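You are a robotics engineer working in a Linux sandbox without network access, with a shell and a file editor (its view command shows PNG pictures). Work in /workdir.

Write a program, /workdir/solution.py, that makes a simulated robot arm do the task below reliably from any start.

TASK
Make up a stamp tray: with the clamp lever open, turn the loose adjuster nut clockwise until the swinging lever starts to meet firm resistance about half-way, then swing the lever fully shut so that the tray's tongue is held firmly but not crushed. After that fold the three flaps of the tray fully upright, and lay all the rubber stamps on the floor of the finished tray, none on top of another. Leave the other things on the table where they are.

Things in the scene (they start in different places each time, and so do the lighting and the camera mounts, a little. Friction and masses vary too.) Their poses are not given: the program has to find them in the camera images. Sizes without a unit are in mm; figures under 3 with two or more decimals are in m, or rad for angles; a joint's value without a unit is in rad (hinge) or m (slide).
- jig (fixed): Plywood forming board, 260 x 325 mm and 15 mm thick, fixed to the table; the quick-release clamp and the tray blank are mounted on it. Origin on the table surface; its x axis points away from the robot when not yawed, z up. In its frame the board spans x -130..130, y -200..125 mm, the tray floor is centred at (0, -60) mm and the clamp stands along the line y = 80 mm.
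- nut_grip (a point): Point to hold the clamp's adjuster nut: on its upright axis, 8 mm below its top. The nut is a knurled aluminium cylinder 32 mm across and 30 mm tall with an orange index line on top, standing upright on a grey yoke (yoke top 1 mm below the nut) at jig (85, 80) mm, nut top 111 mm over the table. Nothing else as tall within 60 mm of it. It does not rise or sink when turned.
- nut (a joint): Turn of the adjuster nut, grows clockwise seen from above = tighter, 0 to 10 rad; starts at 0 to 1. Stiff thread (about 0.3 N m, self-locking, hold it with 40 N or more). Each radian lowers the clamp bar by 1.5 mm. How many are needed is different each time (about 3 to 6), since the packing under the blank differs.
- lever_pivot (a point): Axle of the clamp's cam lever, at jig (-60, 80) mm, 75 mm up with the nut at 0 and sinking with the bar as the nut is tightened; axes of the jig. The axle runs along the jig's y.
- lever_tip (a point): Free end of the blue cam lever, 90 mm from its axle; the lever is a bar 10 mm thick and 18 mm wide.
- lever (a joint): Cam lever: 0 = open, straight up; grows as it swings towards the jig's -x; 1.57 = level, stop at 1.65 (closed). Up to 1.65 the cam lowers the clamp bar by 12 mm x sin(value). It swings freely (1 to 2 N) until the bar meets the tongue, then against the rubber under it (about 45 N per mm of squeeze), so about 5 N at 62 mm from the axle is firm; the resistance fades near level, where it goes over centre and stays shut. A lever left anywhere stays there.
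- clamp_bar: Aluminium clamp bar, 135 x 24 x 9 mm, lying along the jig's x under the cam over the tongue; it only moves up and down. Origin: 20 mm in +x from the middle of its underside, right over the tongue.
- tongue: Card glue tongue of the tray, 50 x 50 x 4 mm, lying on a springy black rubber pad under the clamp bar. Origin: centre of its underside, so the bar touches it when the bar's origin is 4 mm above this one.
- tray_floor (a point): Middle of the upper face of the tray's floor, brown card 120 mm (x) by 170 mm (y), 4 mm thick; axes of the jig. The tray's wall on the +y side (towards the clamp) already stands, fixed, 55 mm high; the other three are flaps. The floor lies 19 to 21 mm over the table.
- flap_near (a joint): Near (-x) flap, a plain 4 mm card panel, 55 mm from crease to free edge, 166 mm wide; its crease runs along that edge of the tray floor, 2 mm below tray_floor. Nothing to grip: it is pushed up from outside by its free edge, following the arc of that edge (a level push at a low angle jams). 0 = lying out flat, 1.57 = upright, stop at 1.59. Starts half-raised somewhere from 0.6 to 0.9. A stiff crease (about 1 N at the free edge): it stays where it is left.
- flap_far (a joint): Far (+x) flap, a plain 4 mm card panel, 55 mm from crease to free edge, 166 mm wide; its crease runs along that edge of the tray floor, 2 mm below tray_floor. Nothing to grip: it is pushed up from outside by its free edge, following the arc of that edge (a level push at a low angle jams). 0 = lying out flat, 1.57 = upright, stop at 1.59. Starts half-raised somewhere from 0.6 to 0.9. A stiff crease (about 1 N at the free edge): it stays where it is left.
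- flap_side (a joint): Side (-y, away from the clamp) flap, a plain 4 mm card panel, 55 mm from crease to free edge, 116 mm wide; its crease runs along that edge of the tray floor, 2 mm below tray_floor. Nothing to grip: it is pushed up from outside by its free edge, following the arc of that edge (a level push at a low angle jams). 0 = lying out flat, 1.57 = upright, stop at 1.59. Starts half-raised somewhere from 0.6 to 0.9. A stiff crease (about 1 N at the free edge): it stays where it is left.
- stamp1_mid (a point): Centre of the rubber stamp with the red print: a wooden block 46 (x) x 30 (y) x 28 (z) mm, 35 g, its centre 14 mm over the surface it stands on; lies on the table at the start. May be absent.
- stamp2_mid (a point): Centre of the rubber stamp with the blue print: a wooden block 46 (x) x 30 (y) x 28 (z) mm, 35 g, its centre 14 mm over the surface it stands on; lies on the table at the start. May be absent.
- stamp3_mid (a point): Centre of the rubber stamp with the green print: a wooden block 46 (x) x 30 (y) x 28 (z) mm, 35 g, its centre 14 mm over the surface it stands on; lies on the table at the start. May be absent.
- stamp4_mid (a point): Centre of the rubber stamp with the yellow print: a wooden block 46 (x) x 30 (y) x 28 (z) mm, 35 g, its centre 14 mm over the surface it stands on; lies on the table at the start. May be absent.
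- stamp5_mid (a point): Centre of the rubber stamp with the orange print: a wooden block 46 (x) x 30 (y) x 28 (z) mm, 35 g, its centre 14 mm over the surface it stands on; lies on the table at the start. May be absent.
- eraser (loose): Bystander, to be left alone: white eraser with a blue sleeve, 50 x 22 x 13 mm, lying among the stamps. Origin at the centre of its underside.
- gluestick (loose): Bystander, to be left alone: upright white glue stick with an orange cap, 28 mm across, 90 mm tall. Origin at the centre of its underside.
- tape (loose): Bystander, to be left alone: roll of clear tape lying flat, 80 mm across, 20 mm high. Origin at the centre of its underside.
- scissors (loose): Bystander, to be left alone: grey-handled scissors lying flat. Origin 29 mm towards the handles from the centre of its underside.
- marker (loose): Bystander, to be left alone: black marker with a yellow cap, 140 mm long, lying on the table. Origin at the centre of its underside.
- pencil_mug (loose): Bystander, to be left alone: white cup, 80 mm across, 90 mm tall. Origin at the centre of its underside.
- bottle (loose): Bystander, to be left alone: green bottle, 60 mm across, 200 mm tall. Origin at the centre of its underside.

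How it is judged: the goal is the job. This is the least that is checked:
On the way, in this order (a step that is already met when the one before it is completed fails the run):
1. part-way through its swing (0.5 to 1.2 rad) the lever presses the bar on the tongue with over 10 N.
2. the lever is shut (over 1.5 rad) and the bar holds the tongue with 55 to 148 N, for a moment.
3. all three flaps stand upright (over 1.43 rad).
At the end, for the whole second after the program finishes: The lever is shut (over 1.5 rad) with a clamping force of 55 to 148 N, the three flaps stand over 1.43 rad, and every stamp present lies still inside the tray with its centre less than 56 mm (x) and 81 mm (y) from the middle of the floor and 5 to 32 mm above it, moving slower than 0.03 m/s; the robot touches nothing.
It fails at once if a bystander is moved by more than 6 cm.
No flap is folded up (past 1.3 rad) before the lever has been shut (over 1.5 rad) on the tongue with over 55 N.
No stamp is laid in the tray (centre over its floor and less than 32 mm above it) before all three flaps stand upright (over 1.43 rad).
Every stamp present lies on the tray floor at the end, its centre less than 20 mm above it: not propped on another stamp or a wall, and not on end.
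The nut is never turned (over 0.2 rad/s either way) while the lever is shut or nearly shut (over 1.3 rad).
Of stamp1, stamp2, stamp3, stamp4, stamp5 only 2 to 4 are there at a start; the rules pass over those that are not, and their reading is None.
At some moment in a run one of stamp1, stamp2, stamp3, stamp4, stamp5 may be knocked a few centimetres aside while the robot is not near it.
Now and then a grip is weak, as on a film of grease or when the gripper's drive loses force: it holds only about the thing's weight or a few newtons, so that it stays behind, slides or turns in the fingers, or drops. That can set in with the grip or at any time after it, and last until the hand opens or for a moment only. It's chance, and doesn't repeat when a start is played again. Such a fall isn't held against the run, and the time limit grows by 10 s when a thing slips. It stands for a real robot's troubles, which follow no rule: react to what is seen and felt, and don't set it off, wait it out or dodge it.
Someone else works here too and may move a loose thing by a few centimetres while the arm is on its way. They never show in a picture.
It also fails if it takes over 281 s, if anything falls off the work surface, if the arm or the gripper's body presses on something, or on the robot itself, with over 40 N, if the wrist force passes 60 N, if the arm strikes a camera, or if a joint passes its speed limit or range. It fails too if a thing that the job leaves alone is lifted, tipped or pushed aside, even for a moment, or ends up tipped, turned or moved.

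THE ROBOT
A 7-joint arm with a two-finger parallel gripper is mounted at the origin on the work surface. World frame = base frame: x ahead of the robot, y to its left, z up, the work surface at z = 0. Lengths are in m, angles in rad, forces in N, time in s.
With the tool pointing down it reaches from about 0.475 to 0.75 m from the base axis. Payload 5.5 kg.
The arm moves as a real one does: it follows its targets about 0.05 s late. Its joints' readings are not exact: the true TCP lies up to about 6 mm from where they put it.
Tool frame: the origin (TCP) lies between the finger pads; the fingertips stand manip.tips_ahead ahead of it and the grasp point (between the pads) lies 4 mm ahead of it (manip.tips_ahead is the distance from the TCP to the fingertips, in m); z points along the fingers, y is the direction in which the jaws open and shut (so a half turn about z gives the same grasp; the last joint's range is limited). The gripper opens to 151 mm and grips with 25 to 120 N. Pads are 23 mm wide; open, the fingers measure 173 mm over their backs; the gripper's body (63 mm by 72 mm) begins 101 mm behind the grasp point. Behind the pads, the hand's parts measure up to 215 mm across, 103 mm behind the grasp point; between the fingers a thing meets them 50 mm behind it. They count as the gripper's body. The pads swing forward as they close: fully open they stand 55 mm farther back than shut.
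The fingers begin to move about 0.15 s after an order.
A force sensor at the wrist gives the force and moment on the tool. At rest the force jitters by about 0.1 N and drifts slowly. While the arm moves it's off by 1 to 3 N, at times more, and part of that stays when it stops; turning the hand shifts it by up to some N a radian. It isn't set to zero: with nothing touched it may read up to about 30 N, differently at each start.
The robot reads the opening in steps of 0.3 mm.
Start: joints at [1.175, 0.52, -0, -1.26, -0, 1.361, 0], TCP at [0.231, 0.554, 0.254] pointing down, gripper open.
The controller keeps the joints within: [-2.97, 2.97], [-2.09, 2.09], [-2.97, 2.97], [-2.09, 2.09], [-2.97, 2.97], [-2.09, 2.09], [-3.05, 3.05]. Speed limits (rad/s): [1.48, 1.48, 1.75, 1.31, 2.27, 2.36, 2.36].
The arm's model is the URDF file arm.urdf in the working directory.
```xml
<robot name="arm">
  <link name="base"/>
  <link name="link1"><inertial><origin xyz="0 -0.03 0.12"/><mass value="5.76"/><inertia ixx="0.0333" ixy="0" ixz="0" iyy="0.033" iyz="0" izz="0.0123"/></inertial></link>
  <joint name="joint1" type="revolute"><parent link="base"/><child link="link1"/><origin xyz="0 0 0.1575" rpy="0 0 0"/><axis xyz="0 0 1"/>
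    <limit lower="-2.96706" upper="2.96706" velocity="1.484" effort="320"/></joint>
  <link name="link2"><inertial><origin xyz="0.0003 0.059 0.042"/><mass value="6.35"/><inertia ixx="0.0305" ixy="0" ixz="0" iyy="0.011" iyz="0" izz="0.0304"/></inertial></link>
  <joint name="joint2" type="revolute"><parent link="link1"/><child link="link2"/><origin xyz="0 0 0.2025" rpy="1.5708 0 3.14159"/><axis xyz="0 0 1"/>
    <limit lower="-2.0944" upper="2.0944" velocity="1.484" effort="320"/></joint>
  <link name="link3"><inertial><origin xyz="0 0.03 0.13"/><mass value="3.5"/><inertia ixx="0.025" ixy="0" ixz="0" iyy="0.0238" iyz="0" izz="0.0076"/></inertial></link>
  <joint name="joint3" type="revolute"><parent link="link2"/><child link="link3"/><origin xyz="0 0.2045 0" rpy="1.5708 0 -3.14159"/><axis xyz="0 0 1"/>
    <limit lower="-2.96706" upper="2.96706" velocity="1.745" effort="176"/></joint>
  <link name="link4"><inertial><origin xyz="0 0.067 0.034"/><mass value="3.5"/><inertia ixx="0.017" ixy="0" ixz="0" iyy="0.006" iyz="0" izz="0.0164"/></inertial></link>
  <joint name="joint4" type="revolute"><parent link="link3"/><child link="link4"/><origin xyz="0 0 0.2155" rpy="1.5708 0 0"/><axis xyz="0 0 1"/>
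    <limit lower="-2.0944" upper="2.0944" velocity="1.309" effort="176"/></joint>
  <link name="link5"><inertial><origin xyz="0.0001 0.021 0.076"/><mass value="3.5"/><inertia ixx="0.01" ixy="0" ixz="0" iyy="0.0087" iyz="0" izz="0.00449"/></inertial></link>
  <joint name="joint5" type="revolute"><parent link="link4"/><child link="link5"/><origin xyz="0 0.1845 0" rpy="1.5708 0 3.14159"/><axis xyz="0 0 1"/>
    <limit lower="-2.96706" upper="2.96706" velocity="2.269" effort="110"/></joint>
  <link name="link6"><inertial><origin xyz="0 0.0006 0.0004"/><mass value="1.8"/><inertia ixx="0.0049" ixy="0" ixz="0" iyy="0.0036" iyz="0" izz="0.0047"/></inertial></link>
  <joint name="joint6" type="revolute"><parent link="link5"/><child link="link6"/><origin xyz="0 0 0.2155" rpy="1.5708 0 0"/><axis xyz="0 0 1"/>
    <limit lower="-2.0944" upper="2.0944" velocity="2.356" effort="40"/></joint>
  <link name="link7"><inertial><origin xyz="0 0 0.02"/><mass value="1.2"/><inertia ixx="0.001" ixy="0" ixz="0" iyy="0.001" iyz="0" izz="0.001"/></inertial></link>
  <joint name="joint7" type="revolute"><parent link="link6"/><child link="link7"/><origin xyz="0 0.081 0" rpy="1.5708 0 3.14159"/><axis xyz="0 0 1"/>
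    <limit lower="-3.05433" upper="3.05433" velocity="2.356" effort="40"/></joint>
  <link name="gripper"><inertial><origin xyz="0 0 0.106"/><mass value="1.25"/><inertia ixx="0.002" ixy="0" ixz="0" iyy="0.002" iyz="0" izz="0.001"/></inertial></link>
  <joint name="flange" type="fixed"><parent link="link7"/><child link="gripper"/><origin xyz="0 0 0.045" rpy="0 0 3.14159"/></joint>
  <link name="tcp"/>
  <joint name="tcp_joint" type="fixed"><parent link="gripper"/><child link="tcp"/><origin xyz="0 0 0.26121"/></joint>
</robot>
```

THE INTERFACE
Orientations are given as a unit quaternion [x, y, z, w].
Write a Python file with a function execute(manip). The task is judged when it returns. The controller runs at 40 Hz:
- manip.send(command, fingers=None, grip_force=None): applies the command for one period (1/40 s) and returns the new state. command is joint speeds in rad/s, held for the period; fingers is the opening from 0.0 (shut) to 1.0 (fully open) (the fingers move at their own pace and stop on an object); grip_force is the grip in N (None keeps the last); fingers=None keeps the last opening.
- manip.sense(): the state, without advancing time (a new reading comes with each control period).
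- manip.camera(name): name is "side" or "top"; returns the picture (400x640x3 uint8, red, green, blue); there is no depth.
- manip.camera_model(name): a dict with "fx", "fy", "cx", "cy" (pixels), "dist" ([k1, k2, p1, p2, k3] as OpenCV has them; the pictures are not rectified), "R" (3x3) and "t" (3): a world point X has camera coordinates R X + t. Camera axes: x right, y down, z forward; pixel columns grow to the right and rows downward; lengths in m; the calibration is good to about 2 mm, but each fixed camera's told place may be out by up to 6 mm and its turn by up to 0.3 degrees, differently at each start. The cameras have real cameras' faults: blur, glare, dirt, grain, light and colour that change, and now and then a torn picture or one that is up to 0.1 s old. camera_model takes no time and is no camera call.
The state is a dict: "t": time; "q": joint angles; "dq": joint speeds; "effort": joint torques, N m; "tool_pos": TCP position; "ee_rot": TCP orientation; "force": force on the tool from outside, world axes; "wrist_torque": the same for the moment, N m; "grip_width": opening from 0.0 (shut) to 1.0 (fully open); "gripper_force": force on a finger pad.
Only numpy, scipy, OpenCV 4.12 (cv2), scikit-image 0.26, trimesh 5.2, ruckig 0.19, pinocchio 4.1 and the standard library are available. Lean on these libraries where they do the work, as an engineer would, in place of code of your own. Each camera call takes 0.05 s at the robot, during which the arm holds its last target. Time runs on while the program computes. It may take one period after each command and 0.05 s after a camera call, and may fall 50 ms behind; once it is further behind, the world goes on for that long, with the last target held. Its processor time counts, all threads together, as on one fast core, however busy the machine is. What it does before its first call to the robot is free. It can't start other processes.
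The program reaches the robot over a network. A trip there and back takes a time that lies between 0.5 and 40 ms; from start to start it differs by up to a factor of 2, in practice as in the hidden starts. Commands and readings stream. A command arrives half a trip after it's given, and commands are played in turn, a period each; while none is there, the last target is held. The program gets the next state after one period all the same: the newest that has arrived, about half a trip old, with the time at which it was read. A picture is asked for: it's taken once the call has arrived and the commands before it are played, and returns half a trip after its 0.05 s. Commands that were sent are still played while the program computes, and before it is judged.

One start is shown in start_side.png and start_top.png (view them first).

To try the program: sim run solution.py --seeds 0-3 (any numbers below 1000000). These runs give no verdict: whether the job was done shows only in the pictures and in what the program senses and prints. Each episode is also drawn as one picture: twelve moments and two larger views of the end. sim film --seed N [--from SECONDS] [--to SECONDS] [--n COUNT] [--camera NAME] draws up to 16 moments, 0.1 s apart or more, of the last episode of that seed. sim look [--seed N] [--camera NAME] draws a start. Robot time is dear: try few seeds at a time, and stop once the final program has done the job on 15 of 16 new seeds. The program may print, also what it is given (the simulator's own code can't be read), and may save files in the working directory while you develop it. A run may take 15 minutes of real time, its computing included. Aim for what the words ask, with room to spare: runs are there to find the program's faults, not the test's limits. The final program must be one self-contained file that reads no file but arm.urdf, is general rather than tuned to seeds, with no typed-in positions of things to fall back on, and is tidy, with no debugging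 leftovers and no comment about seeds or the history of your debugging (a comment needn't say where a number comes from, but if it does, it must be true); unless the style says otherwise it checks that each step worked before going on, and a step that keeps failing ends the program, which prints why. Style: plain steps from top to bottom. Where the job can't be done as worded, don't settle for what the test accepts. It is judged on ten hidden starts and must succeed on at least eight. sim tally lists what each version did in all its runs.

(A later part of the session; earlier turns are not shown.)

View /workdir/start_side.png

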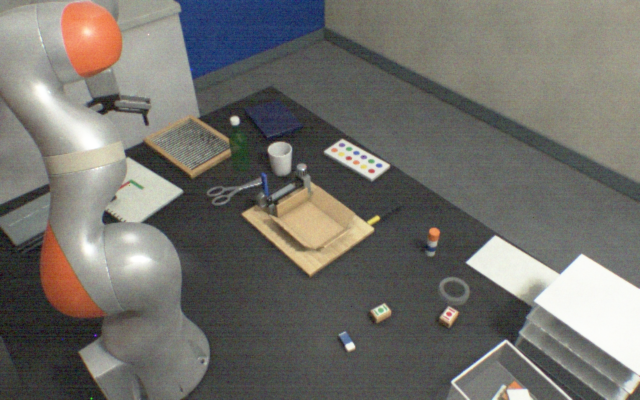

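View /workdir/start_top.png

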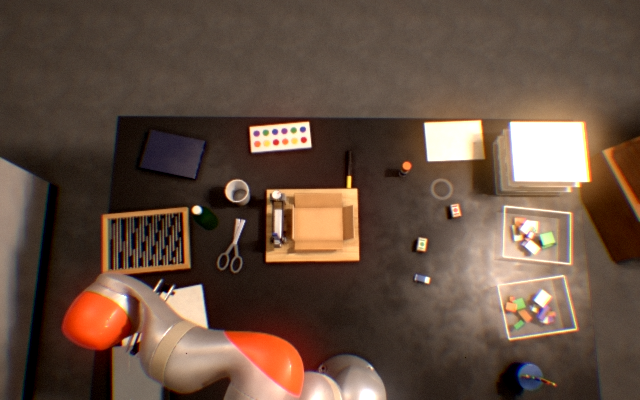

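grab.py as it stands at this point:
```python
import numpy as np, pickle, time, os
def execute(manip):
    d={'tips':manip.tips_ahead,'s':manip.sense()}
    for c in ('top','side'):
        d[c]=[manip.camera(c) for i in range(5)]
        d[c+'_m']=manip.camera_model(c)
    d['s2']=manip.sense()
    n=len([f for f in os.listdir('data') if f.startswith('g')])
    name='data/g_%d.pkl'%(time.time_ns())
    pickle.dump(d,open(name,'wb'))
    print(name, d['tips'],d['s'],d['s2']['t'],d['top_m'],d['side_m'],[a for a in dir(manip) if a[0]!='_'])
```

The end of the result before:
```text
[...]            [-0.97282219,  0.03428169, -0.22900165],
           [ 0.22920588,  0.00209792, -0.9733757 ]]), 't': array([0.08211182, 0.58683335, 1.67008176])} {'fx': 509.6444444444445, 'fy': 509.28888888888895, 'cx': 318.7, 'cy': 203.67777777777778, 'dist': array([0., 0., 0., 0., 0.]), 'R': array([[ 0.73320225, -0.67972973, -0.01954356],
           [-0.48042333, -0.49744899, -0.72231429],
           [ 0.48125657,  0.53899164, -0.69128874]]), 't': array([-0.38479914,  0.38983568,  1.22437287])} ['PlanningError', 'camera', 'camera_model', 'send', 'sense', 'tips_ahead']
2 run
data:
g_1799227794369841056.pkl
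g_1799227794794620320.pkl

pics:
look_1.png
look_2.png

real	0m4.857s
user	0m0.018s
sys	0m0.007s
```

```bash
cd /workdir; rm data/*; cat > grab.py <<'E'
import numpy as np, pickle
def execute(manip):
    d={}
    for c in ('top','side'):
        d[c]=[manip.camera(c) for i in range(5)]
        d[c+'_m']=manip.camera_model(c)
    pickle.dump(d,open('data/last.pkl','wb'))
E
for s in $(seq 0 19); do sim run grab.py --seeds $s >/dev/null; mv data/last.pkl data/g$s.pkl; done; ls data
cat > v0.py <<'E'
import pickle,numpy as np,cv2
def rect(img,m,z,x0,x1,y0,y1,res):
    xs=np.arange(x1,x0,-res); ys=np.arange(y1,y0,-res)
    X,Y=np.meshgrid(xs,ys,indexing='ij')
    P=np.stack([X,Y,np.full_like(X,z)],-1)@m['R'].T+m['t']
    u=P[...,0]/P[...,2];v=P[...,1]/P[...,2];k=1+m['dist'][0]*(u*u+v*v)
    return cv2.remap(img,(m['fx']*u*k+m['cx']).astype('f4'),(m['fy']*v*k+m['cy']).astype('f4'),cv2.INTER_CUBIC)
if __name__=='__main__':
  T=[]
  for s in range(20):
    d=pickle.load(open(f'data/g{s}.pkl','rb'))
    im=np.median(d['top'],0).astype('u1')
    T.append(rect(im,d['top_m'],0.015,0.3,0.9,-0.6,0.4,0.0025))
    print(s,-d['top_m']['R'].T@d['top_m']['t'],-d['side_m']['R'].T@d['side_m']['t'])
  cv2.imwrite('pics/a.png',np.vstack([np.hstack(T[i:i+4]) for i in range(0,20,4)])[...,::-1])
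E
python v0.py
```

View /workdir/pics/a.png

```text
g0.pkl
g1.pkl
g10.pkl
g11.pkl
g12.pkl
g13.pkl
g14.pkl
g15.pkl
g16.pkl
g17.pkl
g18.pkl
g19.pkl
g2.pkl
g3.pkl
g4.pkl
g5.pkl
g6.pkl
g7.pkl
g8.pkl
g9.pkl
0 [0.2082985  0.04786949 1.7397562 ] [-0.11938244 -0.7418917   1.10604037]
1 [0.19079248 0.05844204 1.7608156 ] [-0.11981574 -0.72756279  1.12045871]
2 [0.20222187 0.07539735 1.766125  ] [-0.1235423  -0.72363155  1.14221536]
3 [0.21525159 0.0585991  1.76703534] [-0.139836   -0.71803735  1.10673592]
4 [0.19184855 0.04533914 1.76420446] [-0.10418254 -0.75470592  1.13500151]
5 [0.20074576 0.07028514 1.75187732] [-0.13679062 -0.73087379  1.12590379]
6 [0.22791238 0.04428734 1.75428621] [-0.11923043 -0.74132962  1.11930187]
7 [0.18758876 0.04901496 1.74483185] [-0.1378233  -0.74615109  1.12647605]
8 [0.22274535 0.06690594 1.75669113] [-0.1047866  -0.74023943  1.14464386]
9 [0.20115841 0.05774643 1.76550758] [-0.10626904 -0.72536077  1.12871034]
10 [0.22759921 0.04872457 1.77109937] [-0.10231718 -0.72304332  1.14504039]
11 [0.19775409 0.05029936 1.77137017] [-0.1126369  -0.74397457  1.14859323]
12 [0.21038041 0.06505775 1.75399826] [-0.13638319 -0.72307582  1.1384325 ]
13 [0.22507981 0.05558344 1.76745378] [-0.13285571 -0.73539989  1.13653541]
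14 [0.22194727 0.05801672 1.75829379] [-0.12815064 -0.74503821  1.1240416 ]
15 [0.19821119 0.06238754 1.76610448] [-0.12459888 -0.73030575  1.13616521]
16 [0.20170227 0.03574418 1.76297781] [-0.10205522 -0.75308636  1.11187665]
17 [0.22880461 0.07017867 1.75095909] [-0.12415742 -0.74996942  1.10933814]
18 [0.21144715 0.04109591 1.76396851] [-0.13095139 -0.73180472  1.13993959]
19 [0.22436533 0.05073762 1.75983952] [-0.12143688 -0.74201579  1.13090905]
```

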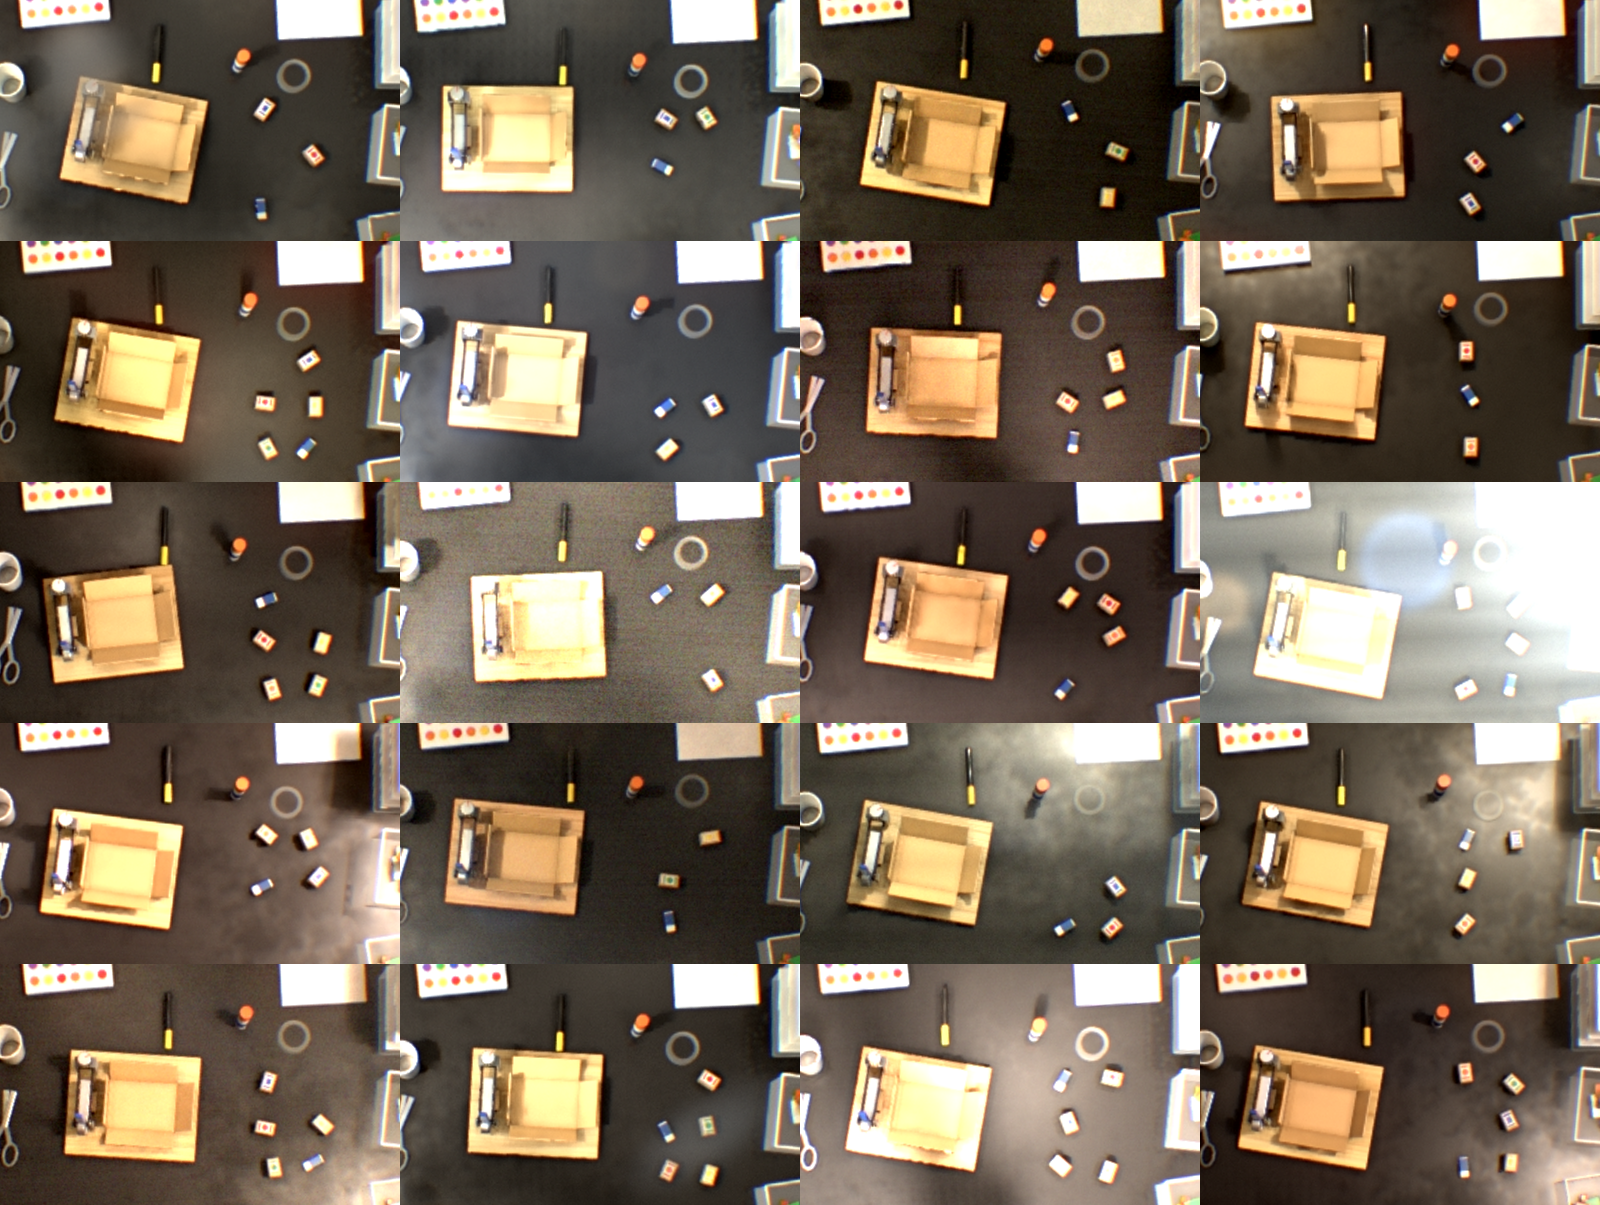

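```bash
cd /workdir; cat > v1.py <<'E'
from v0 import *
T=[];Z=[]
for s in range(20):
    d=pickle.load(open(f'data/g{s}.pkl','rb'))
    im=np.median(d['side'],0).astype('u1')
    T.append(rect(im,d['side_m'],0.015,0.3,0.9,-0.6,0.4,0.0025))
    if s in (1,7,13):
        Z.append(np.hstack([cv2.resize(np.mean(d['side'],0).astype('u1')[150:290,225:385],None,fx=4,fy=4,interpolation=cv2.INTER_CUBIC),cv2.resize(np.mean(d['top'],0).astype('u1')[160:300,240:400],None,fx=4,fy=4,interpolation=cv2.INTER_CUBIC)]))
cv2.imwrite('pics/a.png',np.vstack([np.hstack(T[i:i+4]) for i in range(0,20,4)])[...,::-1])
cv2.imwrite('pics/b.png',np.vstack(Z)[...,::-1])
E
python v1.py
```

View /workdir/pics/a.png

View /workdir/pics/b.png

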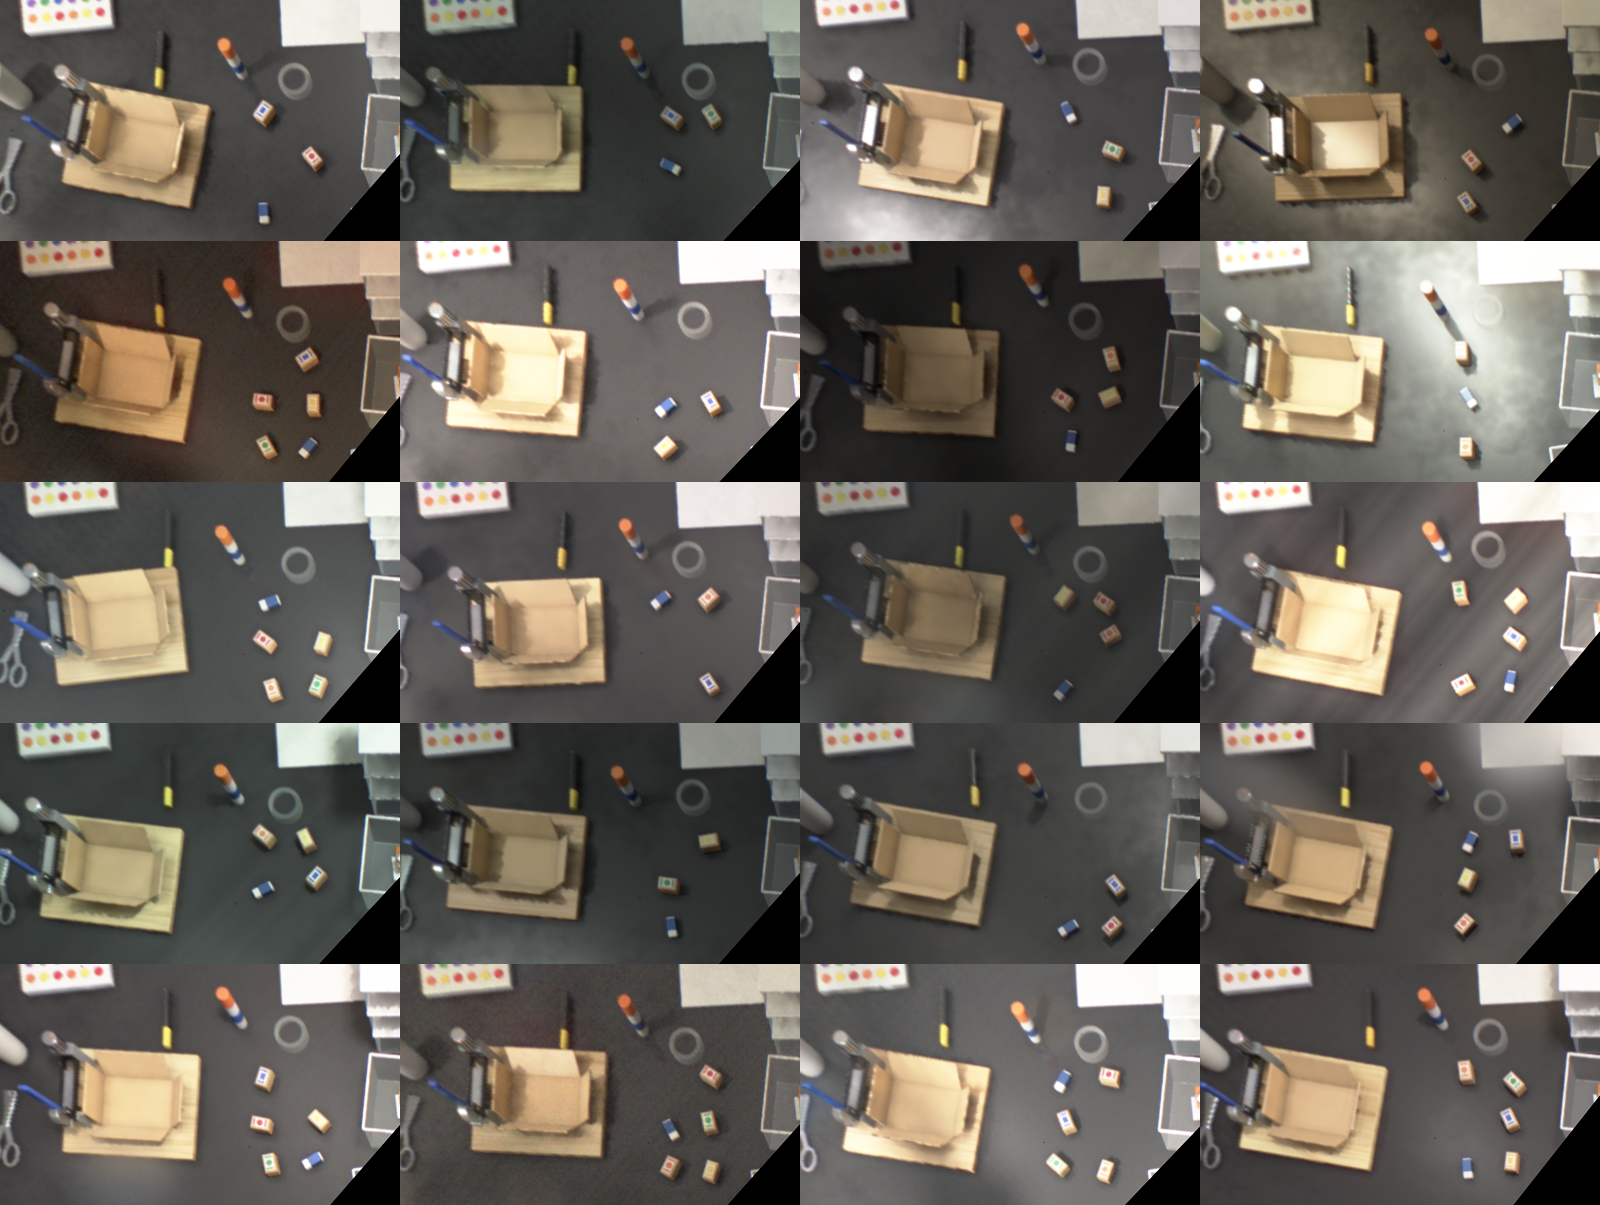

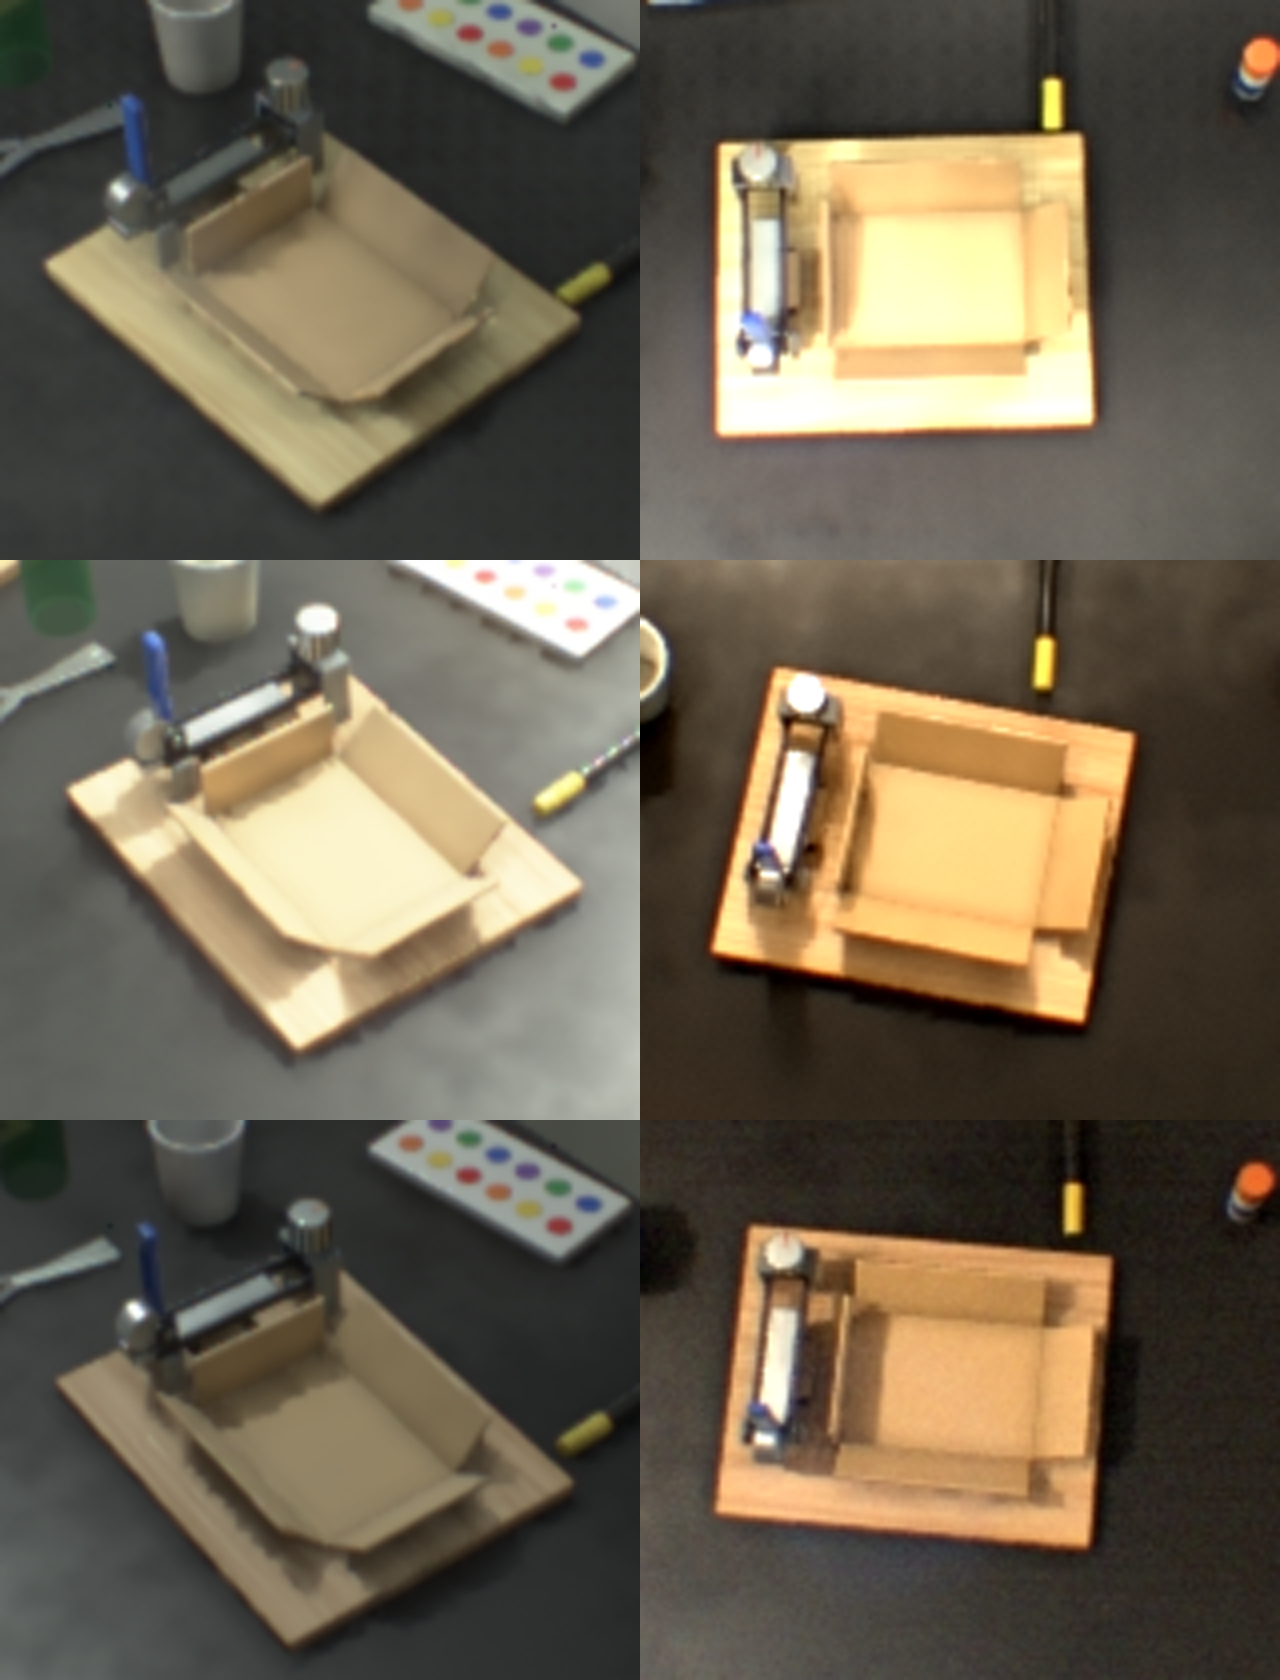

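```bash
cd /workdir; cat > base.py <<'E'
import cv2
import numpy as np
import pinocchio as pin
from scipy import ndimage, optimize

cv2.setNumThreads(1)
DT = 0.025
UP = np.array([0.0, 0.0, 1.0])
OPENING = 0.151


class Failure(Exception):
    pass


def rot_z(a):
    c, s = np.cos(a), np.sin(a)
    return np.array([[c, -s, 0], [s, c, 0], [0, 0, 1.0]])


def place(pose, points):
    return np.asarray(points, float) @ rot_z(pose[2]).T + [pose[0], pose[1], 0]


class Camera:
    def __init__(self, manip, name):
        self.manip, self.name = manip, name
        self.model = manip.camera_model(name)
        self.shift = np.zeros(3)
        self.image = None

    def shoot(self, count=3):
        frames = [self.manip.camera(self.name) for _ in range(count)]
        self.image = np.median(frames, axis=0).astype(np.float32)

    def position(self):
        return self.shift - self.model["R"].T @ self.model["t"]

    def pixels(self, points):
        m = self.model
        p = (points - self.shift) @ m["R"].T + m["t"]
        u, v = p[..., 0] / p[..., 2], p[..., 1] / p[..., 2]
        k1, k2, p1, p2, k3 = m["dist"]
        r = u * u + v * v
        k = 1 + r * (k1 + r * (k2 + r * k3))
        u, v = u * k + 2 * p1 * u * v + p2 * (r + 2 * u * u), v * k + 2 * p2 * u * v + p1 * (r + 2 * v * v)
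        return np.stack([m["fx"] * u + m["cx"], m["fy"] * v + m["cy"]], -1)

    def sample(self, image, points):
        uv = self.pixels(points)
        return ndimage.map_coordinates(image, [uv[..., 1], uv[..., 0]], order=1, mode="nearest")


def board_outline(eye, spacing):
    corners = np.array([[-.13, -.2, 0], [.13, -.2, 0], [.13, .125, 0], [-.13, .125, 0]])
    points, normals = [], []
    for a, b in zip(corners, np.roll(corners, -1, 0)):
        length = np.linalg.norm(b - a)
        normal = np.cross(b - a, UP) / length
        line = np.linspace(a, b, int(length / spacing))[1:-1]
        facing = (eye - a) @ normal > 0
        for z in ((0.015, 0.0) if facing else (0.015,)):
            points.append(line + z * UP)
            normals.append(np.tile(normal, (len(line), 1)))
    return np.vstack(points), np.vstack(normals)


def board_score(cam, image, poses, outline, reach):
    points, normals = outline
    poses = np.atleast_2d(poses)
    origin = np.c_[poses[:, :2], np.zeros(len(poses))][:, None]
    turn = rot_z(poses[0, 2]).T
    step = (cam.sample(image, origin + (points - reach * normals) @ turn)
            - cam.sample(image, origin + (points + reach * normals) @ turn))
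    return np.mean(step / np.sqrt(np.abs(step) + 8), axis=1)


def find_jig(cams):
    reds = [cam.image[..., 0] * 0.75 + cam.image[..., 1] * 0.25 for cam in cams]
    blurred = [cv2.GaussianBlur(red, (0, 0), 1.5) for red in reds]
    middle = np.array([0.6, 0, 0])
    best, start = -np.inf, None
    grid = np.mgrid[0.42:0.76:0.012, -0.2:0.25:0.012].reshape(2, -1).T
    for yaw in np.arange(-0.48, 0.5, 0.06):
        poses = np.c_[grid, np.full(len(grid), yaw)]
        score = sum(board_score(cam, image, poses, board_outline(cam.position() - middle, 0.03), 0.012)
                    for cam, image in zip(cams, blurred))
        if score.max() > best:
            best, start = score.max(), poses[score.argmax()]
    found = []
    for cam, red, soft in zip(cams, reds, blurred):
        outline = board_outline(rot_z(-start[2]) @ (cam.position() - [start[0], start[1], 0]), 0.004)
        pose = start
        for image, reach in ((soft, 0.008), (red, 0.003)):
            simplex = pose + np.vstack([np.zeros(3), np.diag([reach, reach, 4 * reach])]) / 2
            fit = optimize.minimize(lambda p: -board_score(cam, image, p, outline, reach)[0], pose, method="Nelder-Mead",
                                    options=dict(initial_simplex=simplex, xatol=1e-4, fatol=1e-3))
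            pose = fit.x
        found.append((pose, -fit.fun))
    return found


class Arm:
    SPEED = np.array([1.48, 1.48, 1.75, 1.31, 2.27, 2.36, 2.36])
    RANGE = np.array([2.97, 2.09, 2.97, 2.09, 2.97, 2.09, 3.05]) - 0.02

    def __init__(self, manip):
        self.manip = manip
        self.model = pin.buildModelFromUrdf("arm.urdf")
        self.data = self.model.createData()
        self.tcp = self.model.getFrameId("tcp")
        self.state = manip.sense()
        self.q = np.array(self.state["q"])
        self.tip = self.tips()
        self.yaw = self.q[0] - self.q[6]
        self.fingers = self.grip = None
        self.log = []
        self.tag = ''

    def tips(self):
        return self.state["tool_pos"] - self.manip.tips_ahead * UP

    def solve(self, tip, yaw):
        goal = pin.SE3(rot_z(yaw) @ np.diag([-1.0, 1, -1]), tip + self.manip.tips_ahead * UP)
        q, free = self.q.copy(), [0, 1, 3, 4, 5, 6]
        for _ in range(30):
            pin.framesForwardKinematics(self.model, self.data, q)
            error = pin.log6(self.data.oMf[self.tcp].actInv(goal)).vector
            if np.linalg.norm(error) < 1e-6:
                if np.all(np.abs(q) < self.RANGE):
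                    return q
                break
            jacobian = pin.computeFrameJacobian(self.model, self.data, q, self.tcp)
            q[free] += np.linalg.solve(jacobian[:, free], error)
        raise Failure(f"the point {np.round(tip, 3)} is out of reach {q}")

    def step(self, tip, yaw):
        speed = (self.solve(tip, yaw) - self.q) / DT
        speed /= max(1.0, np.max(np.abs(speed) / (0.85 * self.SPEED)))
        self.q = self.q + speed * DT
        self.tip, self.yaw = np.array(tip), yaw
        self.state = s = self.manip.send(speed, fingers=self.fingers, grip_force=self.grip)
        self.log.append((self.tag, np.r_[s['t'], tip, yaw, self.tips(), s['force'], s['wrist_torque'], s['grip_width'] * OPENING, s['gripper_force'], s['effort'], s['q']]))

    def rest(self, seconds):
        forces = []
        for _ in range(round(seconds / DT)):
            self.step(self.tip, self.yaw)
            forces.append(self.state["force"])
        return np.mean(forces[len(forces) // 2:], axis=0)

    def move(self, tip, yaw=None, speed=0.3, spin=1.2, stop=None):
        a, b = self.tip, np.asarray(tip, float)
        ya, yb = self.yaw, self.yaw if yaw is None else yaw
        d = np.linalg.norm(b - a)
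        cruise = max(d / speed, abs(yb - ya) / spin, DT)
        ramp = min(0.35, 0.1 + speed)
        n, m = int(np.ceil(cruise / DT)), int(ramp / DT)
        profile = np.cumsum(np.convolve(np.ones(n), np.hanning(m + 2)[1:-1]))
        for s in profile / profile[-1]:
            self.step(a + s * (b - a), ya + s * (yb - ya))
            if stop and stop():
                return True
        return False

    def jaws(self, width, force=25):
        self.fingers, self.grip = width / OPENING, force

    def width(self):
        return self.state["grip_width"] * OPENING

    def wait_jaws(self):
        self.rest(0.25)
        for _ in range(40):
            before = self.width()
            self.rest(0.1)
            if abs(self.width() - before) < 0.0004:
                break

    def touch(self, tip, limit=6.0, speed=0.012):
        zero = self.rest(0.3)
        way = (tip - self.tip) / np.linalg.norm(tip - self.tip)
        hit = self.move(tip, speed=speed, stop=lambda: (zero - self.state["force"]) @ way > limit)
        return self.tips() if hit else None
E
cat > t1.py <<'E'
from base import *
import pickle,time
class M:
    def __init__(s,d): s.d=d; s.i=0
    def camera_model(s,n): return s.d[n+'_m']
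    def camera(s,n): s.i+=1; return s.d[n][s.i%len(s.d[n])]
def load(s,count=5):
    m=M(pickle.load(open(f'data/g{s}.pkl','rb')))
    cams=[Camera(m,n) for n in('top','side')]
    for c in cams:c.shoot(count)
    return cams
if __name__=='__main__':
  np.set_printoptions(precision=4,suppress=True)
  T=[]
  for s in range(20):
    cams=load(s);t=time.time();f=find_jig(cams)
    print(s,f[0][0],(f[1][0]-f[0][0])*1000,round(f[0][1],2),round(f[1][1],2),round(time.time()-t,2))
    for c,(p,_) in zip(cams,f):
        ctr=c.pixels(place(p,[0,-.04,0])).astype(int)
        im=cv2.resize(c.image[ctr[1]-60:ctr[1]+60,ctr[0]-75:ctr[0]+75].astype('u1'),None,fx=2,fy=2,interpolation=cv2.INTER_CUBIC)
        P=np.vstack([board_outline(rot_z(-p[2])@(c.position()-[p[0],p[1],0]),.02)[0],[[.085,.08,.111],[-.06,.08,.165]]])
        for uv in c.pixels(place(p,P)): cv2.circle(im,tuple(np.round((uv-ctr+[75,60])*2+.5).astype(int)),1,(255,0,0),-1)
        T.append(im)
  cv2.imwrite('pics/a.png',np.vstack([np.hstack(T[i:i+6]) for i in range(0,36,6)])[...,::-1])
E
OMP_NUM_THREADS=1 python t1.py
```

View /workdir/pics/a.png

```text
0 [ 0.5594  0.1034 -0.1962] [-10.0525  -2.6436   2.8042] 10.25 6.9 0.22
1 [ 0.5543  0.1699 -0.0068] [  4.4913 -18.2616  -3.8541] 10.54 5.95 0.22
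2 [ 0.5489  0.1058 -0.1632] [0.8144 7.5565 2.1326] 11.48 6.63 0.22
3 [0.5342 0.094  0.0323] [2.9805 2.8866 1.8326] 9.92 3.76 0.23
4 [ 0.5611  0.119  -0.1754] [0.3088 3.0451 8.7206] 10.71 6.27 0.2
5 [ 0.5604  0.1455 -0.0881] [2.2644 3.8194 4.7665] 10.73 7.06 0.2
6 [ 0.5489  0.1038 -0.0439] [ 7.8926  8.7799 -6.4815] 10.5 4.44 0.2
7 [ 0.5554  0.1504 -0.1075] [-3.6016  7.3835  1.4048] 10.64 6.52 0.2
8 [0.5428 0.1555 0.1112] [-2.6458 -6.881   0.7   ] 10.34 6.74 0.24
9 [0.5386 0.0926 0.0395] [-13.2526   3.5335   1.6884] 9.54 6.83 0.22
10 [ 0.566   0.0981 -0.1431] [-0.0588  8.8867  2.9828] 11.18 5.09 0.23
11 [ 0.5241  0.1186 -0.1873] [12.2694  5.5781  1.771 ] 8.04 7.45 0.23
12 [ 0.5416  0.1596 -0.1318] [-7.9518  2.3639  9.7548] 11.31 6.89 0.21
13 [ 0.5713  0.1517 -0.0957] [-11.2631  -1.7187   0.2675] 10.08 5.19 0.21
14 [ 0.5594  0.1386 -0.1751] [ 0.2407 -5.4731  2.0352] 9.98 5.6 0.21
15 [ 0.5556  0.1495 -0.1815] [-1.6532 -4.9217 -2.3904] 10.32 6.08 0.22
16 [ 0.5491  0.1066 -0.0628] [6.8764 6.1384 6.2712] 11.0 6.87 0.22
17 [ 0.555   0.1006 -0.053 ] [ 7.0682 -6.4815  1.9478] 11.35 6.33 0.22
18 [ 0.5449  0.1415 -0.1637] [1.3968 7.4816 2.3835] 9.89 6.88 0.21
19 [ 0.5498  0.1612 -0.1724] [ 0.8768 -3.7144  0.588 ] 11.23 7.41 0.22
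```

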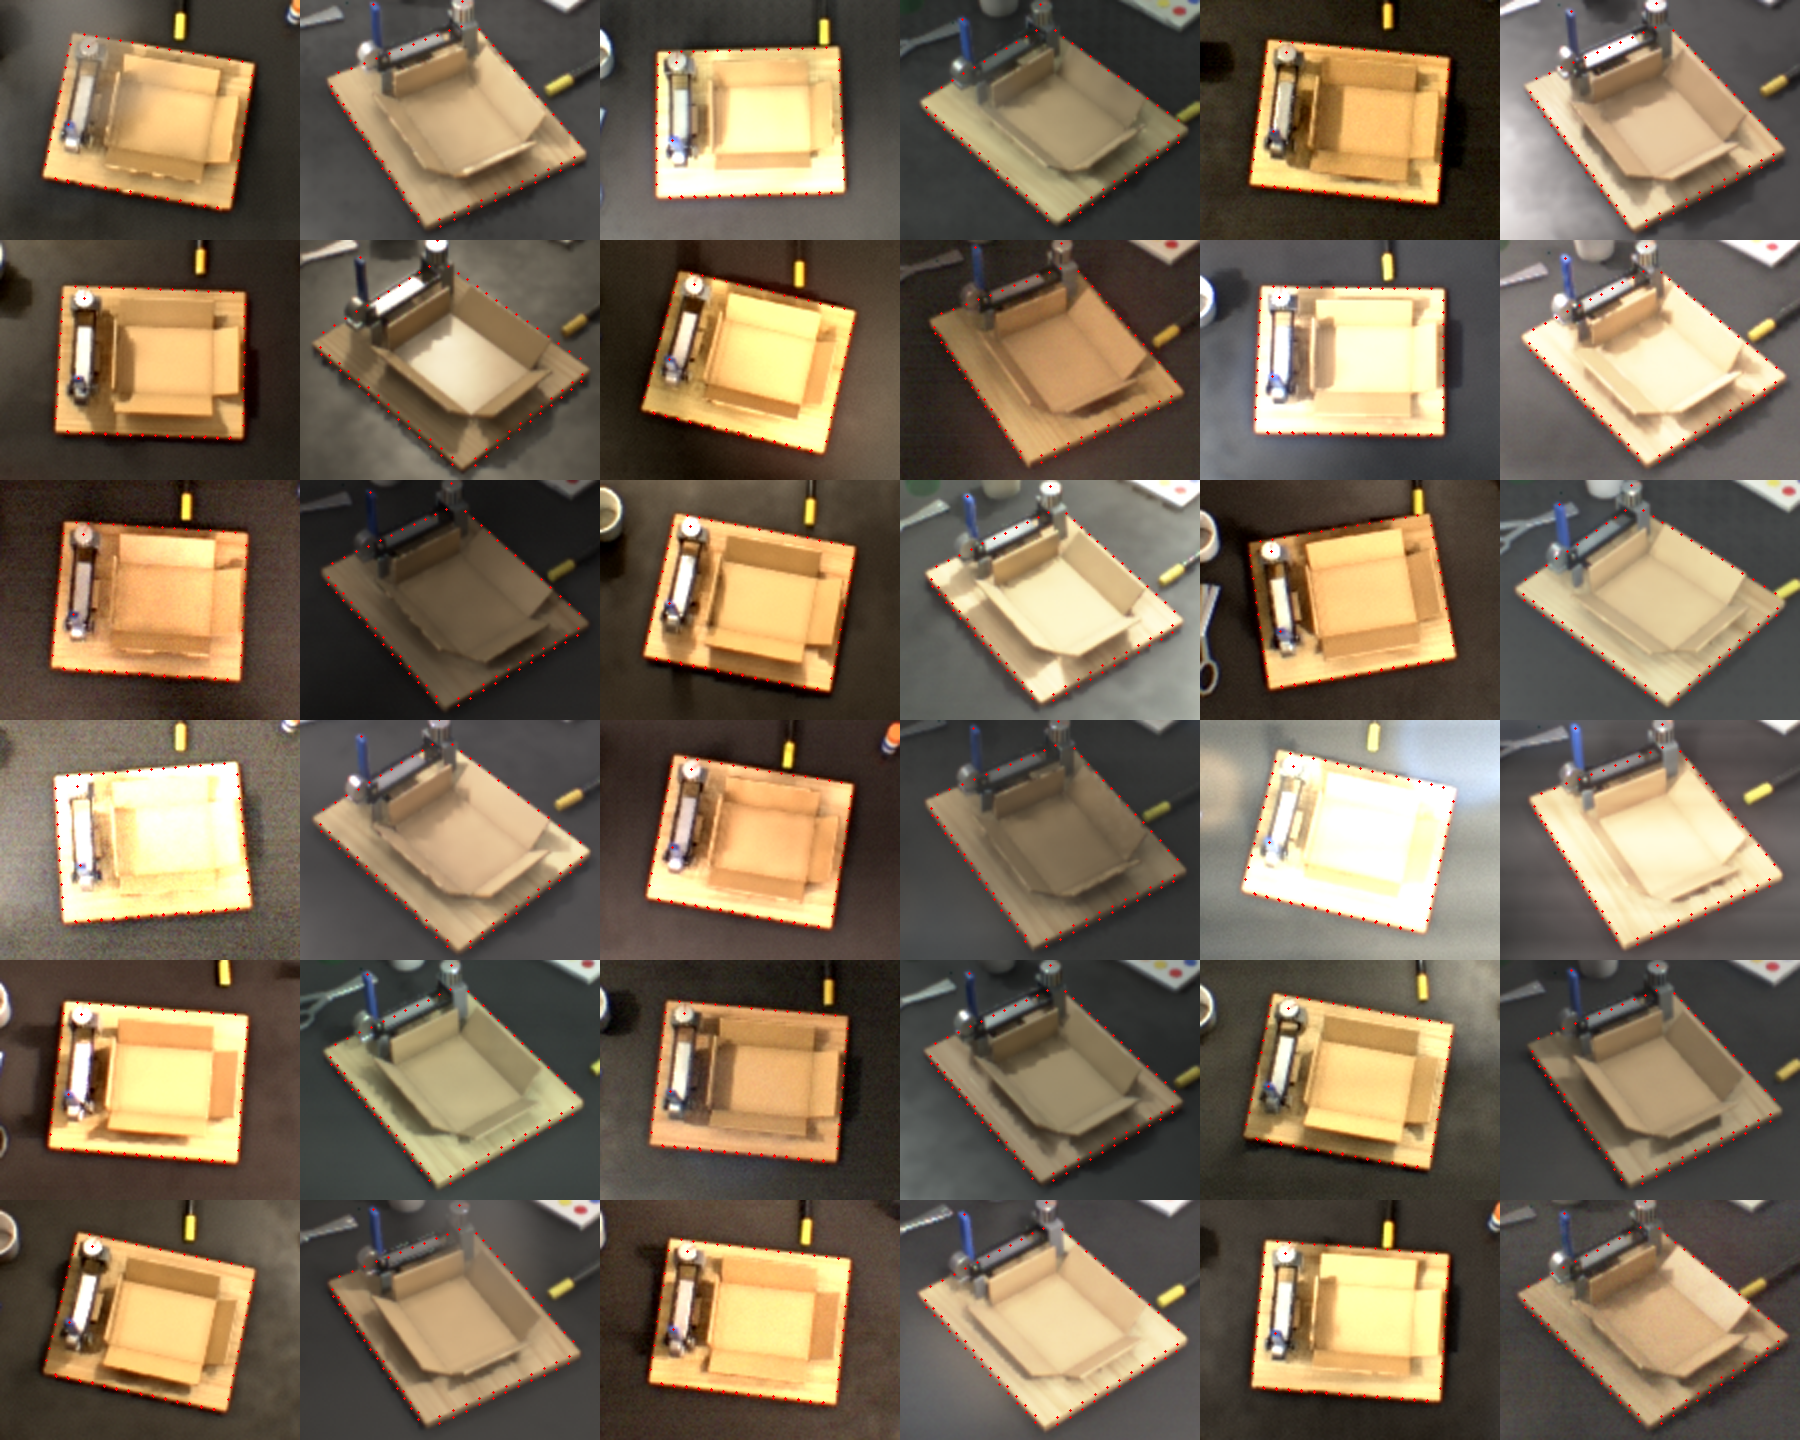

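```bash
cd /workdir; python - <<'E'
s=open('base.py').read()
s=s.replace('''        goal = pin.SE3(rot_z(yaw) @ np.diag([-1.0, 1, -1]), tip + self.manip.tips_ahead * UP)
''','''        radius, rise = np.hypot(tip[0], tip[1]), tip[2] + 0.049
        short = np.sqrt(max(0.43 ** 2 - rise ** 2, 0)) - radius
        lean = pin.exp3(np.cross(UP, tip) / radius * max(short, 0) / 0.409)
        turn = lean @ rot_z(yaw) @ np.diag([1.0, -1, -1])
        goal = pin.SE3(turn, tip - self.manip.tips_ahead * turn[:, 2])
''')
s=s.replace('''return self.state["tool_pos"] - self.manip.tips_ahead * UP''','''return self.state["tool_pos"] + self.manip.tips_ahead * Rotation.from_quat(self.state["ee_rot"]).apply(UP)''')
s=s.replace("optimize\n","optimize\nfrom scipy.spatial.transform import Rotation\n",1)
open('base.py','w').write(s)
E
cat > e1.py <<'E'
import pickle
def execute(manip):
    arm=Arm(manip); pics={}
    try: run(manip,arm,pics)
    finally: pickle.dump((arm.log,pics),open('data/last.pkl','wb'))
def run(manip,arm,pics):
    np.set_printoptions(precision=4,suppress=True)
    cams=[Camera(manip,n) for n in('top','side')]
    for c in cams:c.shoot(5)
    f=find_jig(cams); jig=(f[0][0]+f[1][0])/2; print(f)
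    J=jig[2]
    nut=place(jig,[.085,.08,.111])
    arm.jaws(0); arm.move(arm.tip*[1,1,0]+.28*UP)
    arm.move(nut+.15*UP,J); arm.move(nut+.012*UP)
    arm.tag='top'
    p=arm.touch(nut-.012*UP); print('top',p-nut, manip.tips_ahead); nut[2]=p[2]
    arm.move(nut+.012*UP); arm.jaws(.065); arm.wait_jaws(); print(manip.tips_ahead)
    for k,yaw in enumerate((J,J+np.pi/2,J)):
        arm.tag='c%d'%k
        arm.move(nut+.012*UP,yaw); arm.move(nut-.02*UP,speed=.08)
        z=arm.rest(.4); ax=rot_z(yaw)[:,1]
        arm.jaws(0,25)
        for i in range(80):
            F=(arm.state['force']-z)@ax
            arm.step(arm.tip+ax*np.clip(F*0.00003,-.0006,.0006),yaw)
        print(k,arm.tip-nut,arm.tips()-nut,arm.width(),arm.state['force']-z)
        nut[:2]=arm.tip[:2]
        arm.jaws(.06); arm.wait_jaws()
    jig[:2]+=(nut-place(jig,[.085,.08,0]))[:2]; dz=nut[2]-.111
    W=lambda x,y,z:place(jig,[x,y,z+dz])
    total=0
    for turn in (2.0,1.5,1.0):
        arm.tag='turn%d'%total
        arm.move(nut+.015*UP,J+turn/2+.3); arm.move(nut-.02*UP,speed=.08); arm.jaws(0,60);arm.wait_jaws()
        arm.move(arm.tip,J-turn/2+.3,spin=1.0); arm.rest(.2); arm.jaws(.06); arm.wait_jaws()
        total+=turn
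        arm.tag=''
        arm.move(nut+.03*UP); arm.jaws(0)
        h=.075-.0015*(total+.5)
        def L(a,r=.065): return W(-.06-r*np.sin(a)+.005*np.cos(a)+.0115,.08,h+r*np.cos(a)+.005*np.sin(a))
        arm.move(L(-.25),J); arm.tag='lever%.1f'%total; arm.rest(.5)
        for a in np.arange(-.25,1.25,.3*DT): arm.step(L(a),J)
        arm.rest(.6)
        pics[total]=[manip.camera('side') for i in range(3)]
        for a in np.arange(1.25,1.1,-.3*DT): arm.step(L(a),J)
        arm.rest(.6)
        arm.tag=''
        arm.move(W(-.175,.08,h+.06));arm.move(W(-.175,.08,h+.005))
        arm.tag='open%.1f'%total; arm.rest(.4)
        arm.move(W(-.06-.09-.0115,.08,h+.005),speed=.05)
        for a in np.arange(1.4,0.0,-.6*DT):
            arm.step(W(-.06-.09*np.sin(a)-.005*np.cos(a)-.0115,.08,h+.09*np.cos(a)-.005*np.sin(a)-.012),J)
            if np.linalg.norm(arm.state['force']-arm.log[-20][1][8:11])>25: print('jam');return
        arm.tag=''
        arm.move(arm.tip+rot_z(J)@[-.01,0,0]); arm.move(arm.tip+.045*UP); arm.jaws(.06); arm.move(nut+.08*UP)
    arm.move([.45,-.3,.3],J)
    for yaw in (-.7,):
      arm.move([.4,-.3,.1],yaw)
      for w in (0,.03,.046,.06,.08,.151):
        arm.jaws(w);arm.wait_jaws(); pics[('g',w)]=([manip.camera('side') for i in range(5)],arm.tip,arm.yaw,cams[1].model,arm.width())
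E
cat base.py e1.py > x.py; time sim run x.py --seeds 2; cp data/last.pkl data/e1.pkl; ls pics
```

```text
seed 2: ran (88.3 s, 0.18 s of it while the program computed)
  peaks (forces smoothed over 0.04 s; joint_speed as a share of its limit): {'wrist_N': 50.89, 'joint_speed': 0.8}; upsets: ['stamp4 knocked at 55.0 s', 'stamp3 was moved 19 mm at 81.6 s']
  printed:
    [(array([ 0.5489,  0.1058, -0.1632]), np.float64(11.477456092834473)), (array([ 0.5498,  0.1134, -0.1611]), np.float64(6.625058650970459))]
    top [ 0.0001 -0.      0.0026] 0.022
    0.022
    0 [-0.0005 -0.0033 -0.02  ] [-0.0004 -0.0031 -0.0193] 0.03056848806366048 [-3.1673  0.5179 16.6089]
    1 [-0.0064  0.001  -0.02  ] [-0.0059  0.0011 -0.0193] 0.03056848806366048 [-0.1806 -0.6905 14.7316]
    2 [ 0.      0.0003 -0.02  ] [ 0.0001  0.0003 -0.0197] 0.03056848806366048 [-1.5789  0.2713  6.9515]
seed 2 drawn, picture: /workdir/pics/film_23_2.png
1 run
a.png
b.png
film_23_2.png
look_1.png
look_2.png

real	1m26.112s
user	0m0.028s
sys	0m0.005s
```

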